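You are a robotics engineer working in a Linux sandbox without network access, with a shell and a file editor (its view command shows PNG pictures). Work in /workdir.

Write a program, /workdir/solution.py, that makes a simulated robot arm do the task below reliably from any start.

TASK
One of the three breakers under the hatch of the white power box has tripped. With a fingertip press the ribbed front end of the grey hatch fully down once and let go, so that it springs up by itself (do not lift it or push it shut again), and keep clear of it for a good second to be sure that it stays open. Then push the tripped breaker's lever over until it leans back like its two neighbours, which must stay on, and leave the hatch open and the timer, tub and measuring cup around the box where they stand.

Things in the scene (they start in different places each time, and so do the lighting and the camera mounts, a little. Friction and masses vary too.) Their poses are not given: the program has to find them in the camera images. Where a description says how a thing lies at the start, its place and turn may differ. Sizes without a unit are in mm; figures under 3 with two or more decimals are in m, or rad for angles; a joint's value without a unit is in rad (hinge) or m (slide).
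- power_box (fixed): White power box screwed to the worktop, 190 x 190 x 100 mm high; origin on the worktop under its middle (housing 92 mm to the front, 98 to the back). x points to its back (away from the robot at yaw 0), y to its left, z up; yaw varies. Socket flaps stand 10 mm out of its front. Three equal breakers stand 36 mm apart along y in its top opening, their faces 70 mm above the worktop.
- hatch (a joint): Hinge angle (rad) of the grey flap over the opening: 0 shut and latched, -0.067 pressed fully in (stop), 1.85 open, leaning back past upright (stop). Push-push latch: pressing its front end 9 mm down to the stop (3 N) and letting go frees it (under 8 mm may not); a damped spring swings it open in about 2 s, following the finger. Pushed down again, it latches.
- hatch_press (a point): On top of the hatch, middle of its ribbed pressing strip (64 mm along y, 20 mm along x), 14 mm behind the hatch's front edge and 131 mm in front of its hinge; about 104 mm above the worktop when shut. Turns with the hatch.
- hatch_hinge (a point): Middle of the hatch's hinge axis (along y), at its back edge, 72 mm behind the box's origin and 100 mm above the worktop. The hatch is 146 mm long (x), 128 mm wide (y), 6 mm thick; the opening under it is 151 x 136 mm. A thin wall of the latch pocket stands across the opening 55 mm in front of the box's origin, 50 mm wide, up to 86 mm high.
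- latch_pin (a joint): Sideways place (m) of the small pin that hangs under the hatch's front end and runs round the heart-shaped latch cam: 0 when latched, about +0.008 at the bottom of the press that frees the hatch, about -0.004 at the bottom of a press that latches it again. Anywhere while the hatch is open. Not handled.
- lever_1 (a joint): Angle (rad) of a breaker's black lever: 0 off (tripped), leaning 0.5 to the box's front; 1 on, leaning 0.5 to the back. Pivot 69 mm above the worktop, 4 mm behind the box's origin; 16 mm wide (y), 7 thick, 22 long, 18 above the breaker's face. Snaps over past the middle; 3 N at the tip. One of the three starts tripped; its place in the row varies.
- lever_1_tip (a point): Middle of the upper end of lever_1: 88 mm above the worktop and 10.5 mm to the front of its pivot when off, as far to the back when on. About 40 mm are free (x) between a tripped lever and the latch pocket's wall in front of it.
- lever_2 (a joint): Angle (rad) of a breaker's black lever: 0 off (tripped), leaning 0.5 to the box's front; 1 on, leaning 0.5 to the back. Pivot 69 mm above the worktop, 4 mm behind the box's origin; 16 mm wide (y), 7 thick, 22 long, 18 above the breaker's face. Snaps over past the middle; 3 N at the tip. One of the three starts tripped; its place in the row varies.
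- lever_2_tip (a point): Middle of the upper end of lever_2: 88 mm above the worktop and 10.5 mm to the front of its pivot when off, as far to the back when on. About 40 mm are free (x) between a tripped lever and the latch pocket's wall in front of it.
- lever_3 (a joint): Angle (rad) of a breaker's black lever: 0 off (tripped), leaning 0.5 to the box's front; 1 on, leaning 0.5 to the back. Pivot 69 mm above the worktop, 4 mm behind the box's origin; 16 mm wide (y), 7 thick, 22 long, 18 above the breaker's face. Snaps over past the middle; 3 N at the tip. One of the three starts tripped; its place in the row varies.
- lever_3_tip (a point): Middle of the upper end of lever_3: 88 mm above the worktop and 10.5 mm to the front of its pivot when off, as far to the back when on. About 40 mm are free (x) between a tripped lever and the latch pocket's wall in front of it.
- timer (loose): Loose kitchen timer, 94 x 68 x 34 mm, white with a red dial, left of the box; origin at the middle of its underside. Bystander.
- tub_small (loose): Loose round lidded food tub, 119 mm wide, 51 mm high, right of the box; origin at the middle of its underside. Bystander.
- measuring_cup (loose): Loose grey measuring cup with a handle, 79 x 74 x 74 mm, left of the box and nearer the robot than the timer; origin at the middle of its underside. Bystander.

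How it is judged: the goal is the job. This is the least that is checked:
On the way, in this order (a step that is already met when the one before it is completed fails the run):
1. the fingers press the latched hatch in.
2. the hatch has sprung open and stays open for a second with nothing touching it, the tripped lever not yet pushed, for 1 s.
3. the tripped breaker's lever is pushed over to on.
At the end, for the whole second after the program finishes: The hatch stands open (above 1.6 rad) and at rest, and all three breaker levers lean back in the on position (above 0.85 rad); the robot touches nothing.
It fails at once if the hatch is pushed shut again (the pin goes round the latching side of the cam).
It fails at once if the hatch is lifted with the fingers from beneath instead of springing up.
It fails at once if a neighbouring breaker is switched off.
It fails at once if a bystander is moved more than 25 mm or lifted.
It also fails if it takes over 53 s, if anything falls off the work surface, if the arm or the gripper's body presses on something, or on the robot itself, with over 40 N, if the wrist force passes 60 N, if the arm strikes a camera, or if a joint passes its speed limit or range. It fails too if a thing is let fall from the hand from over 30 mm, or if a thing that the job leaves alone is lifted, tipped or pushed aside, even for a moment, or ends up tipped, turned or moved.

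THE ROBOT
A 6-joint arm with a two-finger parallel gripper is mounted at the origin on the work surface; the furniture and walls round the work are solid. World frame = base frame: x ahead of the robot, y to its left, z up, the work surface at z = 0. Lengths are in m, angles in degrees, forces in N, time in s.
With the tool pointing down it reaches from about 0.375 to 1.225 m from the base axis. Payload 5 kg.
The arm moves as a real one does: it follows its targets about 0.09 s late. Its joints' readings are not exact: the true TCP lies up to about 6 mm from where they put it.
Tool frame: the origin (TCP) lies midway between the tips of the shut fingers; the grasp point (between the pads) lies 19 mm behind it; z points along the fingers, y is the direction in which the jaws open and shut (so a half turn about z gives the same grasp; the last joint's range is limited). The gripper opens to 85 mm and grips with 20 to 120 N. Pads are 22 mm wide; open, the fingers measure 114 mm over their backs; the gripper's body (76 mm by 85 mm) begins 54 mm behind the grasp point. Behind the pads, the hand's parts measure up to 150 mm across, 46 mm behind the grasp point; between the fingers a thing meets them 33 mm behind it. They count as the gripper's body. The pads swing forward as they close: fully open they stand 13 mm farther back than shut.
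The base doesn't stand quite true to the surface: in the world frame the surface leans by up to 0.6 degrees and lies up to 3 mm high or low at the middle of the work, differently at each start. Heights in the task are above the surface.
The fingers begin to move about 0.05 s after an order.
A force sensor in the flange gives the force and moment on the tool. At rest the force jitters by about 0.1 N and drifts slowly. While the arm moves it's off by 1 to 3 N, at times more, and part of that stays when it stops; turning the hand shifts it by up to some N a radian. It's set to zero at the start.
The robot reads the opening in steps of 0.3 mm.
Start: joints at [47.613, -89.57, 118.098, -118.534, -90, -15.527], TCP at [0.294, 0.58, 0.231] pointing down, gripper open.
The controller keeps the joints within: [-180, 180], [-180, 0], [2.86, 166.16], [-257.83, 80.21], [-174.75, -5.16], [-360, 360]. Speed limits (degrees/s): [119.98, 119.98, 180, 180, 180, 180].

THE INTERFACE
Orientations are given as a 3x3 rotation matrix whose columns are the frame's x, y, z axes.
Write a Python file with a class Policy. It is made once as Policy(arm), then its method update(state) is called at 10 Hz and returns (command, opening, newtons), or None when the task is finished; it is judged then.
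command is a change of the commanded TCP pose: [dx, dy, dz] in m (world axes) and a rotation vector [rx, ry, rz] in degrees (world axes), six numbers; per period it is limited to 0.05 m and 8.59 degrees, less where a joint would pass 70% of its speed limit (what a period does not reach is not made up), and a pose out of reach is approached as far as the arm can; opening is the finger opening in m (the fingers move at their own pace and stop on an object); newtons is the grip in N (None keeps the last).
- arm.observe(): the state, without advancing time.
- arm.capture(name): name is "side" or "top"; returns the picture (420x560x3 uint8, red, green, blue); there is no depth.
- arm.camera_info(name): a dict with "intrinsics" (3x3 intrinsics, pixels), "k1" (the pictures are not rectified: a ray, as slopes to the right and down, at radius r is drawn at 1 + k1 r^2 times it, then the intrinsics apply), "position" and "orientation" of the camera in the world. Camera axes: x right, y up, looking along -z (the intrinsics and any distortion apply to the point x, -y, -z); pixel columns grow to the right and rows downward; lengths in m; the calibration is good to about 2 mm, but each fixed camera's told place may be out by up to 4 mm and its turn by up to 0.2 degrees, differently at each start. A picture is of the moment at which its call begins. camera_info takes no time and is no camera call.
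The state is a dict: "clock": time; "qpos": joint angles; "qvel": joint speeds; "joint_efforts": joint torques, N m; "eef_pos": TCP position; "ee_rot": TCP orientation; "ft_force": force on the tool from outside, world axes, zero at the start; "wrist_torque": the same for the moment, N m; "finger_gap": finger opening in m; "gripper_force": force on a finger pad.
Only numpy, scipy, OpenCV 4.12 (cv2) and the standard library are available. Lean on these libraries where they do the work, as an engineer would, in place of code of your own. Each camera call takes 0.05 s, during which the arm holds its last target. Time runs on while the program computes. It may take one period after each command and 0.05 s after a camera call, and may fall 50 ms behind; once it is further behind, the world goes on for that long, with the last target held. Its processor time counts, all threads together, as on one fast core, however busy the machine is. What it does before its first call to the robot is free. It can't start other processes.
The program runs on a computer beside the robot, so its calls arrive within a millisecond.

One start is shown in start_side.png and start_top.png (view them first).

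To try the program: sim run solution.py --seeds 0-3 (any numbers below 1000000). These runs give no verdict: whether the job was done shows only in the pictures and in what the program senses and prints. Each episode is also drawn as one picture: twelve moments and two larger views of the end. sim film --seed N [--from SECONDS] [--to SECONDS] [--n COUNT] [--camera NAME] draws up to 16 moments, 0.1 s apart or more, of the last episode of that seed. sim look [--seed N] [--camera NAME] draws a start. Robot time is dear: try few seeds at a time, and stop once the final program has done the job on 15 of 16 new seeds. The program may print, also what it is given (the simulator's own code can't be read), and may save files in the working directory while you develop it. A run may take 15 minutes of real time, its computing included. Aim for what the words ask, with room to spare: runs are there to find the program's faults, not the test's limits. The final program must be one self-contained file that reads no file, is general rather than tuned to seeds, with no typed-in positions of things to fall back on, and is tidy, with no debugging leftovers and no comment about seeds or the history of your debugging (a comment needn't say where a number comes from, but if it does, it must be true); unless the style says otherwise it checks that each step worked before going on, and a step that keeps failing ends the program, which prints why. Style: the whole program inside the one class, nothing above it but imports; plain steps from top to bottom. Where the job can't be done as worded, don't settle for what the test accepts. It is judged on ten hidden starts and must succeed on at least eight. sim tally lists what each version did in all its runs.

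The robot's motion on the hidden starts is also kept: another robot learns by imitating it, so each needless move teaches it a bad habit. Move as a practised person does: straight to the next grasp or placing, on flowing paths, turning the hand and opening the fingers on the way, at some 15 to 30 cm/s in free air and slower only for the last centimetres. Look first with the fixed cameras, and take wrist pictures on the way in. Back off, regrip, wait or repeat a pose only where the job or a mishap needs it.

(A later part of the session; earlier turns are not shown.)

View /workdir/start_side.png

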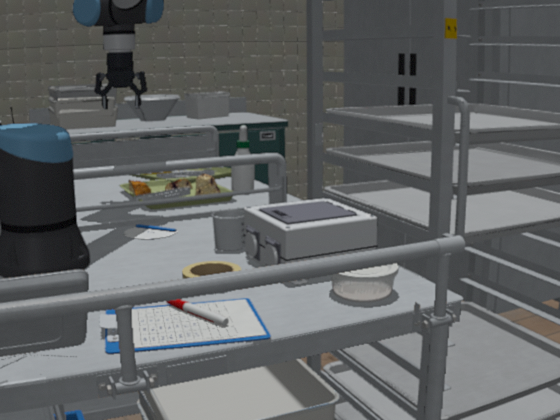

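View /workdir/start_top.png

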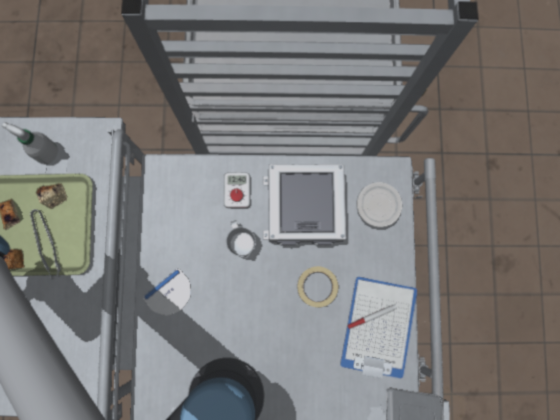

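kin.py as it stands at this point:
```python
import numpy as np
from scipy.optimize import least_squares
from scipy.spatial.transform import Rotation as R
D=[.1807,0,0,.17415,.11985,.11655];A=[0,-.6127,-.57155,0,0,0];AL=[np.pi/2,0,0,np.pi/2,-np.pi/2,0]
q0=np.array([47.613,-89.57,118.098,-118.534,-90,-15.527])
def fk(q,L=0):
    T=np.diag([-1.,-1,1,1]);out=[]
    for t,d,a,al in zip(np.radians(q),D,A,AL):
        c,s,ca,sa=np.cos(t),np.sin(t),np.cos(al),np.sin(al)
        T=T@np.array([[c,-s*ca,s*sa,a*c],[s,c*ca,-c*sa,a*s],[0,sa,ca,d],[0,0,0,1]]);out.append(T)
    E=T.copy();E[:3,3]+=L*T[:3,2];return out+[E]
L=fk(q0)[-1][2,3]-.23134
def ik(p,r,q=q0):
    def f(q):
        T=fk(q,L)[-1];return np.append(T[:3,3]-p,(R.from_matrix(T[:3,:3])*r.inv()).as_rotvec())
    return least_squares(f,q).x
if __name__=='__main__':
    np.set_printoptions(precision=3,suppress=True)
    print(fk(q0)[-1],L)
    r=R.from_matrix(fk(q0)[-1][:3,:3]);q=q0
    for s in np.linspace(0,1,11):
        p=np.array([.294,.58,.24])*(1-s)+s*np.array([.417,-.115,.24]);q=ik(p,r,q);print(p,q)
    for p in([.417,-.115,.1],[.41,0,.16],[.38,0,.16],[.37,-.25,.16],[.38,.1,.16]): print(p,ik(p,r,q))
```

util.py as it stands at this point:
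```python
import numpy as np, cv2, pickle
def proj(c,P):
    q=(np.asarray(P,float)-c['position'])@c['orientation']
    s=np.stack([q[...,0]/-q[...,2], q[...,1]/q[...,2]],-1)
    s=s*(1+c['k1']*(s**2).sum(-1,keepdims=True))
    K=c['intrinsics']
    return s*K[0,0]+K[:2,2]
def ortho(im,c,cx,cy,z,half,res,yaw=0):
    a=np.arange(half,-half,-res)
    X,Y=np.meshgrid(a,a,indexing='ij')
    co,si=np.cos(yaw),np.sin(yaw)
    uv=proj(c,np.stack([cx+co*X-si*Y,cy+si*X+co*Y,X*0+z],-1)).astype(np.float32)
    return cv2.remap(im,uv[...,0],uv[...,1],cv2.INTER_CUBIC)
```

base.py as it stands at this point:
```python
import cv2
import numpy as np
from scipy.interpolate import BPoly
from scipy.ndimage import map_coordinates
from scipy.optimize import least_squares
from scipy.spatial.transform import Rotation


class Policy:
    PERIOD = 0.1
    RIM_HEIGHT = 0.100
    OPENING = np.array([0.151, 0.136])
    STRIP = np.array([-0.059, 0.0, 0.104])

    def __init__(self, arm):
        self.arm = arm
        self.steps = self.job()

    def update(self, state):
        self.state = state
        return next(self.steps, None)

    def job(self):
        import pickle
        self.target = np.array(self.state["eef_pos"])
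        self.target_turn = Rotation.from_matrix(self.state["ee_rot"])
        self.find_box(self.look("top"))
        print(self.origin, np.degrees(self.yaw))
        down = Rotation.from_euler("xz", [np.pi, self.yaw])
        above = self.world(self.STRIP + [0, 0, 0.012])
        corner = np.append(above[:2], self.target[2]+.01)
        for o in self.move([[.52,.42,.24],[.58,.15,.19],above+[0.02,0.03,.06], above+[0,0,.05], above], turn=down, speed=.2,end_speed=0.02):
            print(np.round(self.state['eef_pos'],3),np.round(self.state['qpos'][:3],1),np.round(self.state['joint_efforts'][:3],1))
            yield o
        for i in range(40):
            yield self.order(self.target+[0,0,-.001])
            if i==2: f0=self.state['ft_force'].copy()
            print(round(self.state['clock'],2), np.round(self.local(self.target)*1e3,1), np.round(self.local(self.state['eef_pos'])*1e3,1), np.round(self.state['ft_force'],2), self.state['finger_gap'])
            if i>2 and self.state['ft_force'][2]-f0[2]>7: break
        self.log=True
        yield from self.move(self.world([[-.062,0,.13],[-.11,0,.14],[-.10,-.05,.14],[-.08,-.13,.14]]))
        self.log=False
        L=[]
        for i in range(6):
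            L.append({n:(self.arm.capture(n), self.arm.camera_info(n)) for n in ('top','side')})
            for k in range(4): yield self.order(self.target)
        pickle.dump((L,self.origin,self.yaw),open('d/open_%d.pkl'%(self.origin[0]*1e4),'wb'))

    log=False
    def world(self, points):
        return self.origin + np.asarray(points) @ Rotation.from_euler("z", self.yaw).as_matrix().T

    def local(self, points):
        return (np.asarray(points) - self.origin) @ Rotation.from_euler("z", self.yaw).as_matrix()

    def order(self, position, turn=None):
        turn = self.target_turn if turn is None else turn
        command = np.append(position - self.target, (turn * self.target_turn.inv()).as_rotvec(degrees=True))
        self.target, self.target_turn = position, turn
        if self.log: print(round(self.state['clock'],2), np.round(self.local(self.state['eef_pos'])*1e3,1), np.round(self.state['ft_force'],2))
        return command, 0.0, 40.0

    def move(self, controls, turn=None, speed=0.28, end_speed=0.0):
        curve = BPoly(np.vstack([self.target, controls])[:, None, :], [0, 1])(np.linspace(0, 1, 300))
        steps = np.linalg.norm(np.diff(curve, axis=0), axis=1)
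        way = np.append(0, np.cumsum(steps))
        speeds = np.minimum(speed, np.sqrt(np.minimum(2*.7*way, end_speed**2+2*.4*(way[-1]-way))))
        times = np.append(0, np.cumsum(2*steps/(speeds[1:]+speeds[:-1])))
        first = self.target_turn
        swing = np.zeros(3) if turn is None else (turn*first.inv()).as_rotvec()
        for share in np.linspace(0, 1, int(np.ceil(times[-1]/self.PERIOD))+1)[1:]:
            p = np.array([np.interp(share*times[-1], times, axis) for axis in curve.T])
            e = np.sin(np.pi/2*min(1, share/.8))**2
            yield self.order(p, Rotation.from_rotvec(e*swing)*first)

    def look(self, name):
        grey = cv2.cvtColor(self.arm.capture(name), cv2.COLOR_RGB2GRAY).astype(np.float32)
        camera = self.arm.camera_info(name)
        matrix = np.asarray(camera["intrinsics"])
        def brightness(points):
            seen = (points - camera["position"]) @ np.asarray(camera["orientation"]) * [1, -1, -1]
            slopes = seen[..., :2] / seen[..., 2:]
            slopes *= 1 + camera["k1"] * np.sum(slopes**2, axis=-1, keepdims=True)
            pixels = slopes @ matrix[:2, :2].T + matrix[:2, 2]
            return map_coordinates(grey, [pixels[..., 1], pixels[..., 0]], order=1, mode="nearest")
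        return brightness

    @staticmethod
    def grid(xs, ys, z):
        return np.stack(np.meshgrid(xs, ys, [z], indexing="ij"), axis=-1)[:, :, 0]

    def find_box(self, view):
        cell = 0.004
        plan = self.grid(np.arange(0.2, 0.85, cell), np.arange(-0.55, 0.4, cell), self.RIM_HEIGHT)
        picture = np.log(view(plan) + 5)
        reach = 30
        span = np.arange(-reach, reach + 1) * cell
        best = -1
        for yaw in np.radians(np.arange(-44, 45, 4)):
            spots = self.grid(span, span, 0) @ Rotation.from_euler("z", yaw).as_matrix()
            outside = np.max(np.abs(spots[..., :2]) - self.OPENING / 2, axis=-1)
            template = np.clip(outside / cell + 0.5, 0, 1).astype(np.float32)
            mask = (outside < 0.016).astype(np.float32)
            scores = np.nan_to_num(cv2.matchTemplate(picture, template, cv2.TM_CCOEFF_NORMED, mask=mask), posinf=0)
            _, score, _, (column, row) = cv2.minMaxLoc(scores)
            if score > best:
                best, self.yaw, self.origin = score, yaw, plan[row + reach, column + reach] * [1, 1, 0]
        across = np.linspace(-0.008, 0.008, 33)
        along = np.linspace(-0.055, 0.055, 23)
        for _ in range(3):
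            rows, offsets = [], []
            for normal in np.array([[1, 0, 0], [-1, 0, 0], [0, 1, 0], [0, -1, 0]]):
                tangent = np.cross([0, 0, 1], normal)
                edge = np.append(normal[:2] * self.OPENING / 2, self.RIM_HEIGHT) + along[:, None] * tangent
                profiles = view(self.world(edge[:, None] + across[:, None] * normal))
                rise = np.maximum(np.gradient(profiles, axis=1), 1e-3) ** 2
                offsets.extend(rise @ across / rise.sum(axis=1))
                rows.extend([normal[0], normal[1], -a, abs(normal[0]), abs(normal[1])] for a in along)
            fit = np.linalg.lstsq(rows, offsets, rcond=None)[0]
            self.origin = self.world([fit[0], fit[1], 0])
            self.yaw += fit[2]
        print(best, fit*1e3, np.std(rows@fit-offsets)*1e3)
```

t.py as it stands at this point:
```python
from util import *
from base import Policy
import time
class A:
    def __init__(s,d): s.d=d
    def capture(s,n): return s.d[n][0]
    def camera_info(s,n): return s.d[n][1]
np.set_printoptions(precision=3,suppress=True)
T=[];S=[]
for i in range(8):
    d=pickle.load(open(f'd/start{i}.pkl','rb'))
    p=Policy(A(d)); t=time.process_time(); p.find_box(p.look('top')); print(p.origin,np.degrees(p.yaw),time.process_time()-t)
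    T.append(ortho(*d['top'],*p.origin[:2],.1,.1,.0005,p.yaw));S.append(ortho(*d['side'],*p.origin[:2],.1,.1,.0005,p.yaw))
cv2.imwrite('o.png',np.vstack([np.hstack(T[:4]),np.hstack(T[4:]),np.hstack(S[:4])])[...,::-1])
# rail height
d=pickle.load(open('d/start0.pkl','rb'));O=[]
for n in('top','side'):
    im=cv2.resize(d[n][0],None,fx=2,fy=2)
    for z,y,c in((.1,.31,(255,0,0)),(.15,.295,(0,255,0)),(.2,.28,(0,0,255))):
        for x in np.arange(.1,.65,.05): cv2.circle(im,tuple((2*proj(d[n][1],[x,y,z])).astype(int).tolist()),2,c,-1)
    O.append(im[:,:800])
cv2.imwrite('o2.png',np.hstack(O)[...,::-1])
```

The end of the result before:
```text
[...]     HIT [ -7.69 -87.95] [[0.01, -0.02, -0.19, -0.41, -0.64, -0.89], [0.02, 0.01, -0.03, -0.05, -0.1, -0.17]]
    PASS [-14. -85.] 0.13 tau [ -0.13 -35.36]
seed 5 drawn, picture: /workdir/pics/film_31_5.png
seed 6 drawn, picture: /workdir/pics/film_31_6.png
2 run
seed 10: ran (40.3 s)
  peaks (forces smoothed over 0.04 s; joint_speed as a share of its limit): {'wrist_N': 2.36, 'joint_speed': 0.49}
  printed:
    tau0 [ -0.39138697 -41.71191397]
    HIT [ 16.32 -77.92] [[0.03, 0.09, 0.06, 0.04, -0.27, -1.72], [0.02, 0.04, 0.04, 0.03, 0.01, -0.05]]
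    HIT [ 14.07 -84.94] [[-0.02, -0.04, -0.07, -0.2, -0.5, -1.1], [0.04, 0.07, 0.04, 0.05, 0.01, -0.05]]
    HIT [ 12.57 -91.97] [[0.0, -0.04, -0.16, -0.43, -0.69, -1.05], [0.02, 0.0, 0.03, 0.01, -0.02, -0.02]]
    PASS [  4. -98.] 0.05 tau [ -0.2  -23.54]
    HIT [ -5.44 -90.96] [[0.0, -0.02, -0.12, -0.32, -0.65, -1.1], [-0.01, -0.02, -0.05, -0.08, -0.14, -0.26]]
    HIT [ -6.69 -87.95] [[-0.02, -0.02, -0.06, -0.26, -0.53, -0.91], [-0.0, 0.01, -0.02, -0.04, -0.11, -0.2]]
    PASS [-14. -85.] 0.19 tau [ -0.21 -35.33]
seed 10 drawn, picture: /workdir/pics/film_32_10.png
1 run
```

```bash
cd /workdir; python3 - <<'E'
s=open('base.py').read()
vis=s[s.index('    def look'):].replace("        print(best, fit*1e3, np.std(rows@fit-offsets)*1e3)\n","")
head='''import cv2
import numpy as np
from scipy.interpolate import PchipInterpolator
from scipy.ndimage import map_coordinates
from scipy.spatial.transform import Rotation


class Policy:
    PERIOD = 0.1
    RIM_HEIGHT = 0.100
    OPENING = np.array([0.151, 0.136])
    STRIP = np.array([-0.059, 0.0, 0.104])
    ARM_OFFSET = 0.174
    HAND_LENGTH = 0.289

    def __init__(self, arm):
        self.arm = arm
        self.steps = self.job()

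    def update(self, state):
        self.state = state
        return next(self.steps, None)

    @staticmethod
    def hand(heading, pitch, roll=0):
        return Rotation.from_euler("ZXY", [heading, roll, -pitch], degrees=True) * Rotation.from_euler("xz", [180, 90], degrees=True)

    def approach(self):
        for roll in range(25):
            self.pointing = self.hand(np.degrees(self.yaw), 15, roll)
            x, y, _ = self.world([-0.005, 0.036, 0]) - self.pointing.apply([0, 0, self.HAND_LENGTH])
            if np.degrees(np.arctan2(y, x) - np.arcsin(self.ARM_OFFSET / np.hypot(x, y))) < -23:
                break
        self.roll=roll
        poses = []
        for base, reach, height, pitch in self.GATES:
            poses.append((Rotation.from_euler("z", base, degrees=True).apply([reach, self.ARM_OFFSET, height]), self.hand(base, pitch)))
        yield from self.move(poses + self.at([-.049,0,.134],[-.053,0,.115]), end_speed=.03)
    GATES=((10,.49,.205,22),(-10,.53,.16,59))

    def at(self,*points):
        return [(self.world(p), self.pointing) for p in points]

    def job(self):
        import pickle
        self.target = np.array(self.state["eef_pos"])
        self.target_turn = Rotation.from_matrix(self.state["ee_rot"])
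        self.find_box(self.look("top"))
        print(self.origin, np.degrees(self.yaw))
        for o in self.approach():
            if abs(self.state['qpos'][0])<20: print(np.round(self.state['qpos'][:3],1),np.round(self.state['joint_efforts'][:1],1))
            yield o
        self.log=True
        for i in range(40):
            yield self.order(self.target+[0,0,-.001])
            if i==2: f0=self.state['ft_force'].copy()
            if i>2 and self.state['ft_force'][2]-f0[2]>7: break
        yield from self.move(self.at([-.056,0,.112],[-.10,0,.14]))
        for k in range(3): yield self.order(self.target)
        self.log=False
        L=[]
        for i in range(6):
            L.append({n:(self.arm.capture(n), self.arm.camera_info(n)) for n in ('top','side')})
            for k in range(3): yield self.order(self.target)
        pickle.dump((L,self.origin,self.yaw),open('d/open_%d.pkl'%(self.origin[0]*1e4),'wb'))

'''
mid=s[s.index('    log=False'):s.index('    def move')].replace("np.round(self.local(self.state['eef_pos'])","np.round(self.local(self.target)*1e3,1),np.round(self.local(self.state['eef_pos'])")
mv='''    def move(self, poses, end_speed=0.0):
        first = self.target_turn
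        knots = np.array([np.append(position, (turn * first.inv()).as_rotvec())
                          for position, turn in [(self.target, first), *poses]])
        weights = [1, 1, 1, 0.2, 0.2, 0.2]
        chords = np.append(0, np.cumsum(np.linalg.norm(np.diff(knots, axis=0) * weights, axis=1)))
        curve = PchipInterpolator(chords, knots)
        samples = np.linspace(0, chords[-1], 200)
        points = curve(samples) * weights
        way = np.append(0, np.cumsum(np.linalg.norm(np.diff(points, axis=0), axis=1)))
        bend = np.linalg.norm(np.gradient(np.gradient(points, way, axis=0), way, axis=0), axis=1)
        limits = np.minimum(0.29 ** 2, 1.2 / (bend + 1e-6))
        limits[[0, -1]] = 0, end_speed ** 2
        speeds = np.sqrt(np.min(limits + 2 * 0.6 * np.abs(way - way[:, None]), axis=1))
        times = np.append(0, np.cumsum(2 * np.diff(way) / (speeds[1:] + speeds[:-1])))
        ticks = np.linspace(0, times[-1], int(np.ceil(times[-1] / self.PERIOD)) + 1)[1:]
        for pose in curve(np.interp(ticks, times, samples)):
            yield self.order(pose[:3], Rotation.from_rotvec(pose[3:]) * first)

'''
open('b2.py','w').write(head+mid+mv+vis)
E
cat > t4.py <<'E'
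from kin import *
import pickle,sys,cv2
from b2 import Policy
np.set_printoptions(precision=3,suppress=True,linewidth=150)
st=pickle.load(open('d/start0.pkl','rb'))['st']
off=R.from_matrix(st['ee_rot']).inv()*R.from_matrix(fk(q0)[-1][:3,:3])
# worst measured boundary: needed lean vs |q1|
B=([.7,3,4.8,6.2,8,10,12,13.5,14.8,16.6,19.6,22],[-30,-12,-1,2,4.5,5,4.5,2,-5,-12,-30,-50])
for n,(x,y,yaw) in enumerate([(.474,-.129,-14),(.5,0,13),(.46,-.2,15),(.46,-.2,-15),(.51,.03,-17),(.46,.03,17),(.46,.03,-17),(.51,.03,17)]):
    p=Policy(None);p.target=st['eef_pos'];p.target_turn=R.from_matrix(st['ee_rot']);p.origin=np.array([x,y,0]);p.yaw=np.radians(yaw)
    q=q0;Q=[];C=[]
    for o in p.approach():
        q=ik(p.target,p.target_turn*off,q);Q.append(q);C.append(o[0])
        if n<2: print(p.target,q.round(1),round(np.linalg.norm(o[0][:3])*10,2),round(np.linalg.norm(o[0][3:]),1))
    Q=np.array(Q);m=np.sign(Q[:,0])*(-90-Q[:,1])-np.interp(abs(Q[:,0]),*B)
    W=[ik(a,b*off,q)[:3].round(0).tolist() for a,b in p.at([-.1,0,.14],[-.035,.036,.11],[-.005,.036,.08])]
    print((x,y,yaw),'roll',p.roll,'T',len(Q),'margin',m.min().round(1),Q[m.argmin(),0].round(1),'q3',Q[:,2].max().round(1),'v',np.abs(np.diff(Q,axis=0)).max(0).round(1),W)
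E
python3 t4.py
```

```text
[0.295 0.577 0.231] [  47.3  -89.8  118.4 -118.6  -90.   -16.5] 0.03 0.7
[0.298 0.571 0.231] [  46.8  -90.2  118.8 -118.6  -90.1  -18.3] 0.06 1.3
[0.303 0.56  0.231] [  45.8  -91.   119.6 -118.8  -90.2  -21.7] 0.12 2.4
[0.31  0.544 0.231] [  44.3  -92.1  120.7 -119.2  -90.5  -26.3] 0.18 3.2
[0.32  0.523 0.23 ] [  42.4  -93.5  122.2 -119.8  -90.9  -32.2] 0.23 4.0
[0.331 0.5   0.229] [  40.3  -95.   123.9 -120.7  -91.4  -38.3] 0.25 4.1
[0.342 0.477 0.228] [  38.1  -96.5  125.7 -122.   -91.9  -44.3] 0.26 3.9
[0.353 0.453 0.227] [  35.7  -98.1  127.6 -123.5  -92.4  -50.1] 0.26 3.7
[0.364 0.43  0.225] [  33.2  -99.7  129.5 -125.4  -92.8  -55.8] 0.26 3.4
[0.376 0.406 0.223] [  30.5 -101.2  131.5 -127.5  -93.1  -61.2] 0.27 3.2
[0.388 0.382 0.22 ] [  27.7 -102.7  133.5 -130.1  -93.2  -66.5] 0.27 3.0
[0.4   0.358 0.218] [  24.7 -104.1  135.6 -132.9  -93.2  -71.6] 0.27 2.9
[0.412 0.333 0.215] [  21.4 -105.5  137.7 -136.   -92.8  -76.5] 0.27 2.7
[0.425 0.309 0.212] [  18.  -106.6  139.8 -139.4  -92.3  -81.1] 0.27 2.7
[0.437 0.285 0.209] [  14.4 -107.6  141.8 -143.1  -91.4  -85.4] 0.27 2.6
[0.45  0.261 0.206] [  10.7 -108.3  143.8 -147.   -90.2  -89.3] 0.27 2.6
[0.463 0.238 0.202] [   7.2 -108.5  145.9 -152.   -89.3  -92.2] 0.27 3.1
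[0.477 0.218 0.198] [   4.6 -107.7  148.1 -159.1  -89.   -93.2] 0.24 4.4
[0.49  0.2   0.193] [   2.6 -105.9  150.4 -167.7  -89.3  -93.2] 0.23 5.0
[0.502 0.183 0.188] [   1.  -103.   152.5 -177.5  -89.9  -92.6] 0.22 5.4
[0.515 0.167 0.183] [  -0.5  -98.7  154.4 -188.5  -90.7  -91.7] 0.21 5.5
[0.526 0.15  0.178] [  -1.8  -93.3  156.  -200.2  -91.6  -90.6] 0.21 5.5
[0.537 0.132 0.173] [  -3.3  -87.   157.1 -212.2  -92.4  -89.6] 0.22 5.4
[0.546 0.111 0.167] [  -5.3  -80.6  157.8 -223.4  -92.6  -89.1] 0.23 4.8
[0.552 0.088 0.162] [  -8.4  -76.1  158.4 -231.   -91.2  -89.5] 0.24 3.1
[0.551 0.066 0.158] [ -12.5  -75.8  159.3 -232.   -88.   -91.1] 0.23 0.7
[0.544 0.042 0.156] [ -17.4  -79.8  160.4 -226.1  -84.3  -93.5] 0.26 2.9
[0.535 0.019 0.154] [ -22.1  -86.1  161.  -216.   -81.2  -96.3] 0.25 4.1
[ 0.523 -0.003  0.153] [ -26.3  -93.1  160.9 -203.9  -79.   -99.6] 0.24 4.6
[ 0.511 -0.023  0.152] [ -30.   -99.6  160.1 -191.3  -77.7 -102.9] 0.24 4.8
[ 0.499 -0.042  0.151] [ -33.3 -104.9  158.8 -179.1  -77.2 -106.3] 0.23 5.0
[ 0.485 -0.061  0.149] [ -36.1 -108.7  157.  -168.2  -77.5 -109.5] 0.23 5.1
[ 0.471 -0.079  0.148] [ -38.5 -111.1  155.1 -158.7  -78.5 -112.5] 0.23 5.1
[ 0.457 -0.095  0.145] [ -40.5 -112.2  153.2 -150.9  -80.  -115. ] 0.22 5.0
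[ 0.444 -0.107  0.142] [ -42.  -112.5  152.  -145.6  -81.4 -116.9] 0.18 3.9
[ 0.433 -0.115  0.138] [ -43.2 -112.6  151.4 -142.6  -82.4 -118.3] 0.14 2.5
[ 0.425 -0.117  0.132] [ -44.  -112.7  152.  -142.3  -82.6 -119.2] 0.1 0.7
[ 0.424 -0.117  0.121] [ -44.2 -111.7  152.9 -144.3  -82.5 -119.4] 0.11 0.0
[ 0.423 -0.116  0.115] [ -44.3 -111.   153.4 -145.4  -82.5 -119.4] 0.06 0.0
(0.474, -0.129, -14) roll 0 T 39 margin 9.2 -8.4 q3 161.0 v [ 4.9  7.   2.3 12.7  3.7  6.2] [[-49.0, -124.0, 155.0], [-37.0, -107.0, 152.0], [-35.0, -98.0, 151.0]]
[0.295 0.577 0.231] [  47.3  -89.8  118.3 -118.6  -90.   -16.4] 0.03 0.6
[0.298 0.571 0.231] [  46.8  -90.2  118.7 -118.6  -90.1  -18.2] 0.06 1.2
[0.303 0.561 0.231] [  45.9  -90.9  119.5 -118.8  -90.2  -21.4] 0.12 2.3
[0.31  0.545 0.231] [  44.5  -91.9  120.6 -119.1  -90.5  -25.8] 0.17 3.1
[0.319 0.526 0.23 ] [  42.7  -93.3  122.  -119.7  -90.8  -31.4] 0.22 3.8
[0.329 0.503 0.229] [  40.6  -94.8  123.7 -120.6  -91.3  -37.4] 0.25 4.0
[0.34  0.481 0.228] [  38.5  -96.3  125.4 -121.7  -91.8  -43.3] 0.25 3.8
[0.351 0.458 0.227] [  36.2  -97.8  127.2 -123.2  -92.3  -49. ] 0.25 3.6
[0.362 0.435 0.225] [  33.8  -99.3  129.  -124.9  -92.7  -54.5] 0.26 3.4
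[0.373 0.412 0.223] [  31.2 -100.8  131.  -127.   -93.   -59.9] 0.26 3.2
[0.385 0.388 0.221] [  28.5 -102.3  133.  -129.4  -93.2  -65.1] 0.26 3.0
[0.397 0.365 0.218] [  25.6 -103.7  135.  -132.   -93.2  -70.2] 0.26 2.8
[0.408 0.341 0.216] [  22.5 -105.1  137.  -135.   -93.   -75. ] 0.27 2.7
[0.421 0.317 0.213] [  19.2 -106.2  139.  -138.3  -92.5  -79.6] 0.27 2.6
[0.433 0.294 0.21 ] [  15.7 -107.3  141.1 -141.8  -91.7  -83.9] 0.27 2.6
[0.445 0.27  0.207] [  12.1 -108.1  143.  -145.5  -90.7  -87.9] 0.27 2.5
[0.458 0.247 0.204] [   8.5 -108.5  145.  -149.6  -89.5  -91.3] 0.27 2.7
[0.47  0.226 0.2  ] [   5.6 -108.3  147.1 -155.5  -89.   -93. ] 0.25 3.7
[0.483 0.207 0.196] [   3.3 -107.2  149.3 -162.9  -89.   -93.4] 0.23 4.5
[0.495 0.189 0.192] [   1.3 -105.1  151.5 -171.5  -89.3  -93.2] 0.22 5.0
[0.507 0.172 0.187] [  -0.4 -101.9  153.5 -181.2  -89.8  -92.5] 0.21 5.2
[0.518 0.155 0.182] [  -1.8  -97.6  155.2 -191.9  -90.5  -91.5] 0.21 5.3
[0.529 0.138 0.177] [  -3.3  -92.1  156.6 -203.4  -91.3  -90.5] 0.21 5.3
[0.539 0.12  0.172] [  -4.8  -85.7  157.5 -215.1  -91.9  -89.6] 0.21 5.1
[0.547 0.102 0.167] [  -6.6  -79.9  158.1 -224.9  -92.   -89.1] 0.2 4.1
[0.552 0.086 0.162] [  -8.8  -76.2  158.5 -231.   -91.   -89.5] 0.17 2.3
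[0.551 0.073 0.158] [ -11.4  -75.7  159.1 -232.   -88.7  -90.9] 0.14 0.1
[0.547 0.061 0.156] [ -14.9  -79.3  159.9 -226.4  -85.   -93.9] 0.14 3.0
[0.538 0.049 0.154] [ -18.8  -85.9  160.4 -215.3  -81.   -98.4] 0.15 4.9
[0.527 0.037 0.153] [ -22.5  -94.2  160.  -200.2  -77.6 -104.4] 0.16 6.3
[0.516 0.027 0.151] [ -25.5 -101.3  158.7 -184.9  -75.5 -110.5] 0.16 6.6
[0.503 0.018 0.15 ] [ -27.7 -106.4  156.7 -171.   -74.8 -116.5] 0.15 6.7
[0.491 0.009 0.148] [ -29.3 -109.5  154.4 -159.   -75.2 -122.1] 0.15 6.6
[0.478 0.001 0.146] [ -30.3 -110.8  152.2 -149.5  -76.3 -127. ] 0.15 6.2
[ 0.467 -0.005  0.142] [ -31.  -111.2  150.7 -143.2  -77.6 -130.5] 0.13 4.8
[ 0.458 -0.009  0.138] [ -31.5 -111.2  150.  -139.6  -78.5 -132.9] 0.11 3.1
[ 0.451 -0.011  0.131] [ -32.2 -111.2  150.5 -139.3  -78.7 -134.1] 0.1 0.8
[ 0.449 -0.012  0.121] [ -32.4 -110.2  151.4 -141.2  -78.7 -134.3] 0.11 0.0
[ 0.448 -0.012  0.115] [ -32.5 -109.6  151.9 -142.2  -78.7 -134.4] 0.06 0.0
(0.5, 0, 13) roll 1 T 39 margin 5.4 -4.8 q3 160.4 v [ 3.9  8.3  2.3 15.3  4.   6.2] [[-39.0, -121.0, 153.0], [-26.0, -107.0, 152.0], [-23.0, -98.0, 151.0]]
(0.46, -0.2, 15) roll 0 T 43 margin 9.5 -10.1 q3 162.2 v [ 6.2  6.3  2.2 12.1  5.7  7. ] [[-67.0, -114.0, 149.0], [-55.0, -108.0, 150.0], [-51.0, -100.0, 150.0]]
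(0.46, -0.2, -15) roll 0 T 41 margin 9.3 -8.3 q3 161.6 v [ 5.4  6.3  2.3 12.   4.1  6.1] [[-60.0, -122.0, 154.0], [-47.0, -106.0, 152.0], [-45.0, -98.0, 151.0]]
(0.51, 0.03, -17) roll 17 T 38 margin -3.4 -4.4 q3 159.5 v [ 3.7  7.8  2.3 15.8  3.6  6.1] [[-33.0, -122.0, 156.0], [-24.0, -104.0, 152.0], [-23.0, -95.0, 151.0]]
(0.46, 0.03, 17) roll 3 T 40 margin 2.7 -4.1 q3 161.1 v [ 3.7  8.6  2.2 15.6  3.9  6.4] [[-42.0, -130.0, 155.0], [-27.0, -114.0, 155.0], [-23.0, -104.0, 154.0]]
(0.46, 0.03, -17) roll 13 T 39 margin -3.3 -6.0 q3 160.5 v [ 3.7  8.5  2.3 15.1  2.8  6.1] [[-35.0, -134.0, 158.0], [-24.0, -112.0, 156.0], [-23.0, -102.0, 155.0]]
(0.51, 0.03, 17) roll 8 T 39 margin 3.0 -4.3 q3 160.1 v [ 3.8  8.2  2.7 16.4  4.5  6.7] [[-38.0, -118.0, 151.0], [-26.0, -106.0, 149.0], [-23.0, -97.0, 149.0]]
```

```bash
cd /workdir; sed -i 's/GATES=.*/GATES=((10,.51,.205,24),(-4,.555,.168,51),(-11,.55,.158,56))/; s/0.2, 0.2, 0.2\]/0.28, 0.28, 0.28]/' b2.py; sed -i 's/n<2/n<1/' t4.py; python3 t4.py
```

```text
[0.295 0.577 0.231] [  47.3  -89.8  118.4 -118.6  -90.   -16.4] 0.03 0.6
[0.297 0.572 0.231] [  46.9  -90.1  118.7 -118.7  -90.1  -17.9] 0.05 1.0
[0.302 0.563 0.231] [  46.1  -90.8  119.4 -118.9  -90.3  -20.6] 0.11 2.0
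[0.309 0.549 0.231] [  44.9  -91.7  120.4 -119.3  -90.6  -24.6] 0.15 2.7
[0.317 0.531 0.231] [  43.3  -92.9  121.7 -119.9  -91.   -29.5] 0.2 3.4
[0.327 0.512 0.23 ] [  41.4  -94.2  123.2 -120.7  -91.4  -35. ] 0.22 3.7
[0.337 0.491 0.229] [  39.5  -95.6  124.7 -121.8  -91.9  -40.3] 0.23 3.5
[0.348 0.471 0.228] [  37.4  -96.9  126.3 -123.1  -92.4  -45.6] 0.23 3.4
[0.359 0.45  0.227] [  35.3  -98.2  127.9 -124.7  -92.8  -50.8] 0.24 3.3
[0.37  0.429 0.225] [  33.   -99.6  129.6 -126.5  -93.1  -55.9] 0.24 3.1
[0.382 0.408 0.223] [  30.5 -100.9  131.4 -128.7  -93.4  -60.9] 0.24 3.0
[0.394 0.386 0.221] [  27.9 -102.1  133.2 -131.1  -93.5  -65.8] 0.25 2.8
[0.407 0.365 0.219] [  25.2 -103.2  135.  -133.9  -93.4  -70.5] 0.25 2.7
[0.42  0.343 0.216] [  22.3 -104.2  136.9 -137.   -93.2  -75. ] 0.25 2.6
[0.433 0.321 0.214] [  19.3 -105.   138.7 -140.3  -92.7  -79.4] 0.25 2.6
[0.446 0.3   0.211] [  16.1 -105.7  140.5 -144.   -92.   -83.4] 0.26 2.5
[0.46  0.278 0.208] [  12.9 -106.   142.2 -148.   -91.   -87.1] 0.25 2.5
[0.474 0.257 0.205] [   9.6 -106.1  143.9 -152.2  -89.8  -90.4] 0.25 2.6
[0.488 0.239 0.201] [   6.8 -105.4  145.6 -157.6  -88.9  -92.4] 0.24 3.1
[0.502 0.224 0.196] [   4.7 -103.9  147.3 -164.3  -88.5  -93.2] 0.22 3.7
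[0.516 0.21  0.192] [   3.  -101.8  148.9 -171.7  -88.3  -93.2] 0.2 4.0
[0.529 0.197 0.187] [   1.5  -99.   150.4 -179.7  -88.4  -92.7] 0.19 4.2
[0.541 0.183 0.182] [   0.2  -95.6  151.6 -188.1  -88.7  -92. ] 0.19 4.2
[0.552 0.168 0.177] [  -1.   -91.7  152.7 -196.5  -89.2  -91.1] 0.19 4.2
[0.561 0.151 0.172] [  -2.5  -87.9  153.6 -204.6  -89.7  -90.4] 0.2 4.0
[0.567 0.13  0.167] [  -4.4  -84.5  154.5 -211.4  -90.   -90. ] 0.22 3.6
[0.57  0.108 0.164] [  -6.3  -81.7  155.2 -217.1  -90.8  -89.5] 0.22 3.4
[0.572 0.086 0.161] [  -8.3  -79.3  155.7 -221.7  -91.2  -89.3] 0.23 3.0
[0.573 0.066 0.158] [ -11.   -78.   156.3 -224.3  -90.   -90. ] 0.21 1.5
[0.57  0.044 0.155] [ -15.   -79.2  157.2 -222.9  -86.9  -92. ] 0.23 1.1
[0.562 0.021 0.154] [ -19.3  -83.   158.  -216.9  -83.9  -94.4] 0.24 2.8
[0.551 0.001 0.152] [ -23.1  -87.9  158.4 -208.6  -81.5  -97. ] 0.23 3.5
[ 0.539 -0.017  0.152] [ -26.5  -93.1  158.3 -199.2  -79.8  -99.7] 0.21 3.8
[ 0.527 -0.033  0.151] [ -29.5  -98.   157.9 -189.4  -78.7 -102.6] 0.21 4.0
[ 0.514 -0.049  0.15 ] [ -32.3 -102.3  157.  -179.9  -78.2 -105.4] 0.2 4.1
[ 0.5   -0.063  0.149] [ -34.8 -105.7  156.  -170.9  -78.3 -108.1] 0.2 4.1
[ 0.486 -0.077  0.148] [ -37.  -108.4  154.7 -162.7  -78.8 -110.7] 0.2 4.2
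[ 0.471 -0.09   0.146] [ -39.  -110.2  153.4 -155.3  -79.7 -113.2] 0.2 4.2
[ 0.456 -0.102  0.144] [ -40.7 -111.4  152.2 -149.1  -80.8 -115.4] 0.19 3.9
[ 0.443 -0.111  0.141] [ -42.1 -112.   151.5 -144.9  -81.8 -117.1] 0.16 3.0
[ 0.433 -0.116  0.138] [ -43.2 -112.5  151.4 -142.5  -82.5 -118.3] 0.13 1.9
[ 0.425 -0.117  0.132] [ -44.1 -112.7  152.  -142.4  -82.6 -119.2] 0.09 0.5
[ 0.423 -0.117  0.121] [ -44.2 -111.7  152.9 -144.3  -82.5 -119.4] 0.11 0.0
[ 0.423 -0.116  0.115] [ -44.3 -111.   153.4 -145.4  -82.5 -119.4] 0.06 0.0
(0.474, -0.129, -14) roll 0 T 44 margin 6.2 -8.3 q3 158.4 v [4.3 5.2 1.8 9.7 3.1 5.4] [[-49.0, -124.0, 155.0], [-37.0, -107.0, 152.0], [-35.0, -98.0, 151.0]]
(0.5, 0, 13) roll 1 T 44 margin 5.6 -8.3 q3 157.7 v [ 3.3  5.6  1.8 11.   3.1  5.4] [[-39.0, -121.0, 153.0], [-26.0, -107.0, 152.0], [-23.0, -98.0, 151.0]]
(0.46, -0.2, 15) roll 0 T 47 margin 6.4 -6.4 q3 159.3 v [5.5 4.6 1.8 9.7 4.9 6.1] [[-67.0, -114.0, 149.0], [-55.0, -108.0, 150.0], [-51.0, -100.0, 150.0]]
(0.46, -0.2, -15) roll 0 T 45 margin 6.3 -7.0 q3 158.8 v [4.8 4.7 1.9 9.  3.6 5.5] [[-60.0, -122.0, 154.0], [-47.0, -106.0, 152.0], [-45.0, -98.0, 151.0]]
(0.51, 0.03, -17) roll 17 T 43 margin 4.7 -7.6 q3 157.0 v [ 3.3  5.6  1.9 11.   2.9  5.5] [[-33.0, -122.0, 156.0], [-24.0, -104.0, 152.0], [-23.0, -95.0, 151.0]]
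(0.46, 0.03, 17) roll 3 T 45 margin 5.3 -7.0 q3 158.5 v [ 3.3  6.   1.9 10.9  3.1  5.5] [[-42.0, -130.0, 155.0], [-27.0, -114.0, 155.0], [-23.0, -104.0, 154.0]]
(0.46, 0.03, -17) roll 13 T 44 margin 4.5 -13.2 q3 158.1 v [ 3.3  6.   1.9 10.7  2.2  5.5] [[-35.0, -134.0, 158.0], [-24.0, -112.0, 156.0], [-23.0, -102.0, 155.0]]
(0.51, 0.03, 17) roll 8 T 45 margin 5.2 -8.2 q3 157.5 v [ 3.3  5.5  1.8 11.2  3.5  5.4] [[-38.0, -118.0, 151.0], [-26.0, -106.0, 149.0], [-23.0, -97.0, 149.0]]
```

```bash
cd /workdir; sed -i 's/GATES=.*/GATES=((10,.51,.205,24),(-4,.555,.168,53),(-11,.55,.158,59))/' b2.py; python3 t4.py | grep roll; sim run b2.py --seeds 0
```

```text
(0.474, -0.129, -14) roll 0 T 44 margin 9.1 -6.6 q3 159.2 v [ 4.3  5.8  1.9 10.6  3.3  5.5] [[-49.0, -124.0, 155.0], [-37.0, -107.0, 152.0], [-35.0, -98.0, 151.0]]
(0.5, 0, 13) roll 1 T 44 margin 8.5 -6.9 q3 158.6 v [ 3.3  6.3  1.9 11.8  3.3  5.5] [[-39.0, -121.0, 153.0], [-26.0, -107.0, 152.0], [-23.0, -98.0, 151.0]]
(0.46, -0.2, 15) roll 0 T 47 margin 9.3 -4.9 q3 160.2 v [ 5.7  5.3  1.9 10.6  5.2  6.2] [[-67.0, -114.0, 149.0], [-55.0, -108.0, 150.0], [-51.0, -100.0, 150.0]]
(0.46, -0.2, -15) roll 0 T 46 margin 9.1 -6.1 q3 159.8 v [4.8 5.2 1.9 9.6 3.6 5.5] [[-60.0, -122.0, 154.0], [-47.0, -106.0, 152.0], [-45.0, -98.0, 151.0]]
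(0.51, 0.03, -17) roll 17 T 44 margin 7.7 -6.7 q3 157.7 v [ 3.3  5.9  1.9 11.4  2.7  5.5] [[-33.0, -122.0, 156.0], [-24.0, -104.0, 152.0], [-23.0, -95.0, 151.0]]
(0.46, 0.03, 17) roll 3 T 46 margin 8.1 -6.2 q3 159.4 v [ 3.3  6.4  1.9 11.5  3.1  5.4] [[-42.0, -130.0, 155.0], [-27.0, -114.0, 155.0], [-23.0, -104.0, 154.0]]
(0.46, 0.03, -17) roll 13 T 45 margin 7.8 -8.3 q3 158.9 v [ 3.3  6.5  1.9 11.2  2.2  5.4] [[-35.0, -134.0, 158.0], [-24.0, -112.0, 156.0], [-23.0, -102.0, 155.0]]
(0.51, 0.03, 17) roll 8 T 45 margin 8.2 -6.8 q3 158.4 v [ 3.3  6.1  1.9 11.9  3.6  5.5] [[-38.0, -118.0, 151.0], [-26.0, -106.0, 149.0], [-23.0, -97.0, 149.0]]
seed 0: ran (11.39 s, 0.14 s of it while the program computed)
  peaks (forces smoothed over 0.04 s; joint_speed as a share of its limit): {'wrist_N': 12.37, 'joint_speed': 0.58}
  printed:
    [ 0.47435294 -0.12921552  0.        ] -14.000095042686059
    [  17.8 -105.2  139.4] [0.8]
    [  14.5 -105.8  141.3] [1.]
    [  11.3 -106.   143.1] [1.7]
    [   8.2 -105.6  144.8] [5.1]
    [   5.8 -104.6  146.6] [4.7]
    [   3.9 -102.7  148.3] [3.1]
    [   2.3 -100.1  149.9] [1.9]
    [  0.9 -96.8 151.4] [0.9]
    [ -0.3 -92.9 152.6] [0.1]
    [ -1.7 -88.7 153.7] [-0.9]
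    [ -3.3 -84.6 154.6] [-1.3]
    [ -5.2 -80.9 155.4] [1.6]
    [ -7.  -77.7 156. ] [-0.2]
    [ -9.4 -75.3 156.5] [-2.6]
    [-12.6 -74.8 157.2] [-3.3]
    [-16.6 -77.  158.1] [3.2]
    4.59 [-53.  -0. 114.] [-5.200e+01 -1.000e-01  1.203e+02] [-0.84  0.12 -1.24]
    4.69 [-53.  -0. 113.] [-5.300e+01  1.000e-01  1.152e+02] [-1.48 -0.13 -0.59]
    4.79 [-53.  -0. 112.] [-53.1   0.  113.8] [-1.31 -0.1  -0.47]
    4.89 [-53.  -0. 111.] [-53.    0.  112.8] [-0.95  0.14 -0.5 ]
    4.99 [-53.  -0. 110.] [-53.    0.  111.8] [-0.86 -0.12 -0.23]
    5.09 [-53.  -0. 109.] [-53.    0.  110.8] [-1.19  0.17 -0.49]
    5.19 [-53.  -0. 108.] [-53.    0.  109.8] [-1.47 -0.55 -0.05]
    5.29 [-53.  -0. 107.] [-53.    0.  108.8] [-1.1  -0.16 -0.06]
    5.39 [-53.  -0. 106.] [-53.    0.  107.8] [-1.31  0.43 -0.3 ]
    5.49 [-53.  -0. 105.] [-53.    0.  106.8] [-0.92 -0.23  0.07]
    5.59 [-53.  -0. 104.] [-53.    0.  105.8] [-1.75  0.23 -0.27]
    5.69 [-53.  -0. 103.] [-53.    0.  104.8] [-1.16 -0.14 -0.08]
    5.79 [-53.  -0. 102.] [-53.    0.  103.8] [-1.02 -0.21  0.71]
    5.89 [-53.  -0. 101.] [-53.   -0.  102.9] [-2.19  0.54  1.84]
    5.99 [-53.  -0. 100.] [-53.   -0.  101.8] [-1.89  1.37  1.58]
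    6.09 [-53.  -0.  99.] [-53.    0.  100.8] [-2.07  1.18  1.31]
    6.19 [-53.  -0.  98.] [-53.    0.   99.8] [-2.39  0.86  1.59]
    6.29 [-53.  -0.  97.] [-53.    0.   98.8] [-2.64  0.76  1.9 ]
    6.39 [-53.  -0.  96.] [-53.    0.   97.8] [-2.19  0.91  2.  ]
    6.49 [-53.  -0.  95.] [-53.    0.   96.8] [-2.41  1.33  1.73]
    6.59 [-53.  -0.  94.] [-53.    0.   95.8] [-2.23  1.43  1.72]
    6.69 [-53.1  -0.   97. ] [-52.9   0.   94.9] [-4.16  3.3   8.18]
    6.79 [-54.3  -0.  105.8] [-53.    0.   95.2] [-2.08  1.33  1.05]
    6.89 [-60.    0.  119.4] [-53.5   0.   99.5] [-0.13 -0.47  1.18]
    6.99 [-74.7  -0.  131.7] [-5.600e+01 -1.000e-01  1.092e+02] [ 0.4  -0.37 -0.34]
    7.09 [-88.4   0.  137.4] [-63.9  -0.3 122.1] [-0.36  0.27  0.55]
    7.19 [-97.1   0.  139.5] [-77.2  -0.3 132.6] [-0.83  0.35  1.05]
    7.29 [-100.    0.  140.] [-8.950e+01 -1.000e-01  1.377e+02] [-2.05 -0.05 -0.79]
    7.39 [-100.    0.  140.] [-96.9  -0.  139.5] [-1.46  0.44  0.39]
    7.49 [-100.    0.  140.] [-99.6  -0.  140. ] [-0.91  0.3  -0.38]
    7.59 [-100.    0.  140.] [-99.9  -0.  140.1] [-0.44  0.26 -0.64]
seed 0 drawn, picture: /workdir/pics/film_33_0.png
1 run
```

View /workdir/pics/film_33_0.png

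```bash
cd /workdir; cat > v2.py <<'E'
from util import *
import glob
L,o,yaw=pickle.load(open(glob.glob('d/open_*')[0],'rb'))
T=[ortho(*d['top'],*o[:2],.085,.16,.001,yaw) for d in L];u=proj(L[0]['side'][1],o+[0,0,.16]).astype(int)
S=[cv2.resize(d['side'][0][u[1]-80:u[1]+80,u[0]-90:u[0]+70],None,fx=2,fy=2,interpolation=cv2.INTER_CUBIC) for d in L]
B=np.hstack([ortho(*L[-1]['top'],*o[:2],.085,.12,.00025,yaw),cv2.resize(S[-1],None,fx=3,fy=3)])
cv2.imwrite('o.png',np.vstack([np.hstack(T),np.hstack(S),B])[...,::-1])
E
python3 v2.py
```

View /workdir/o.png

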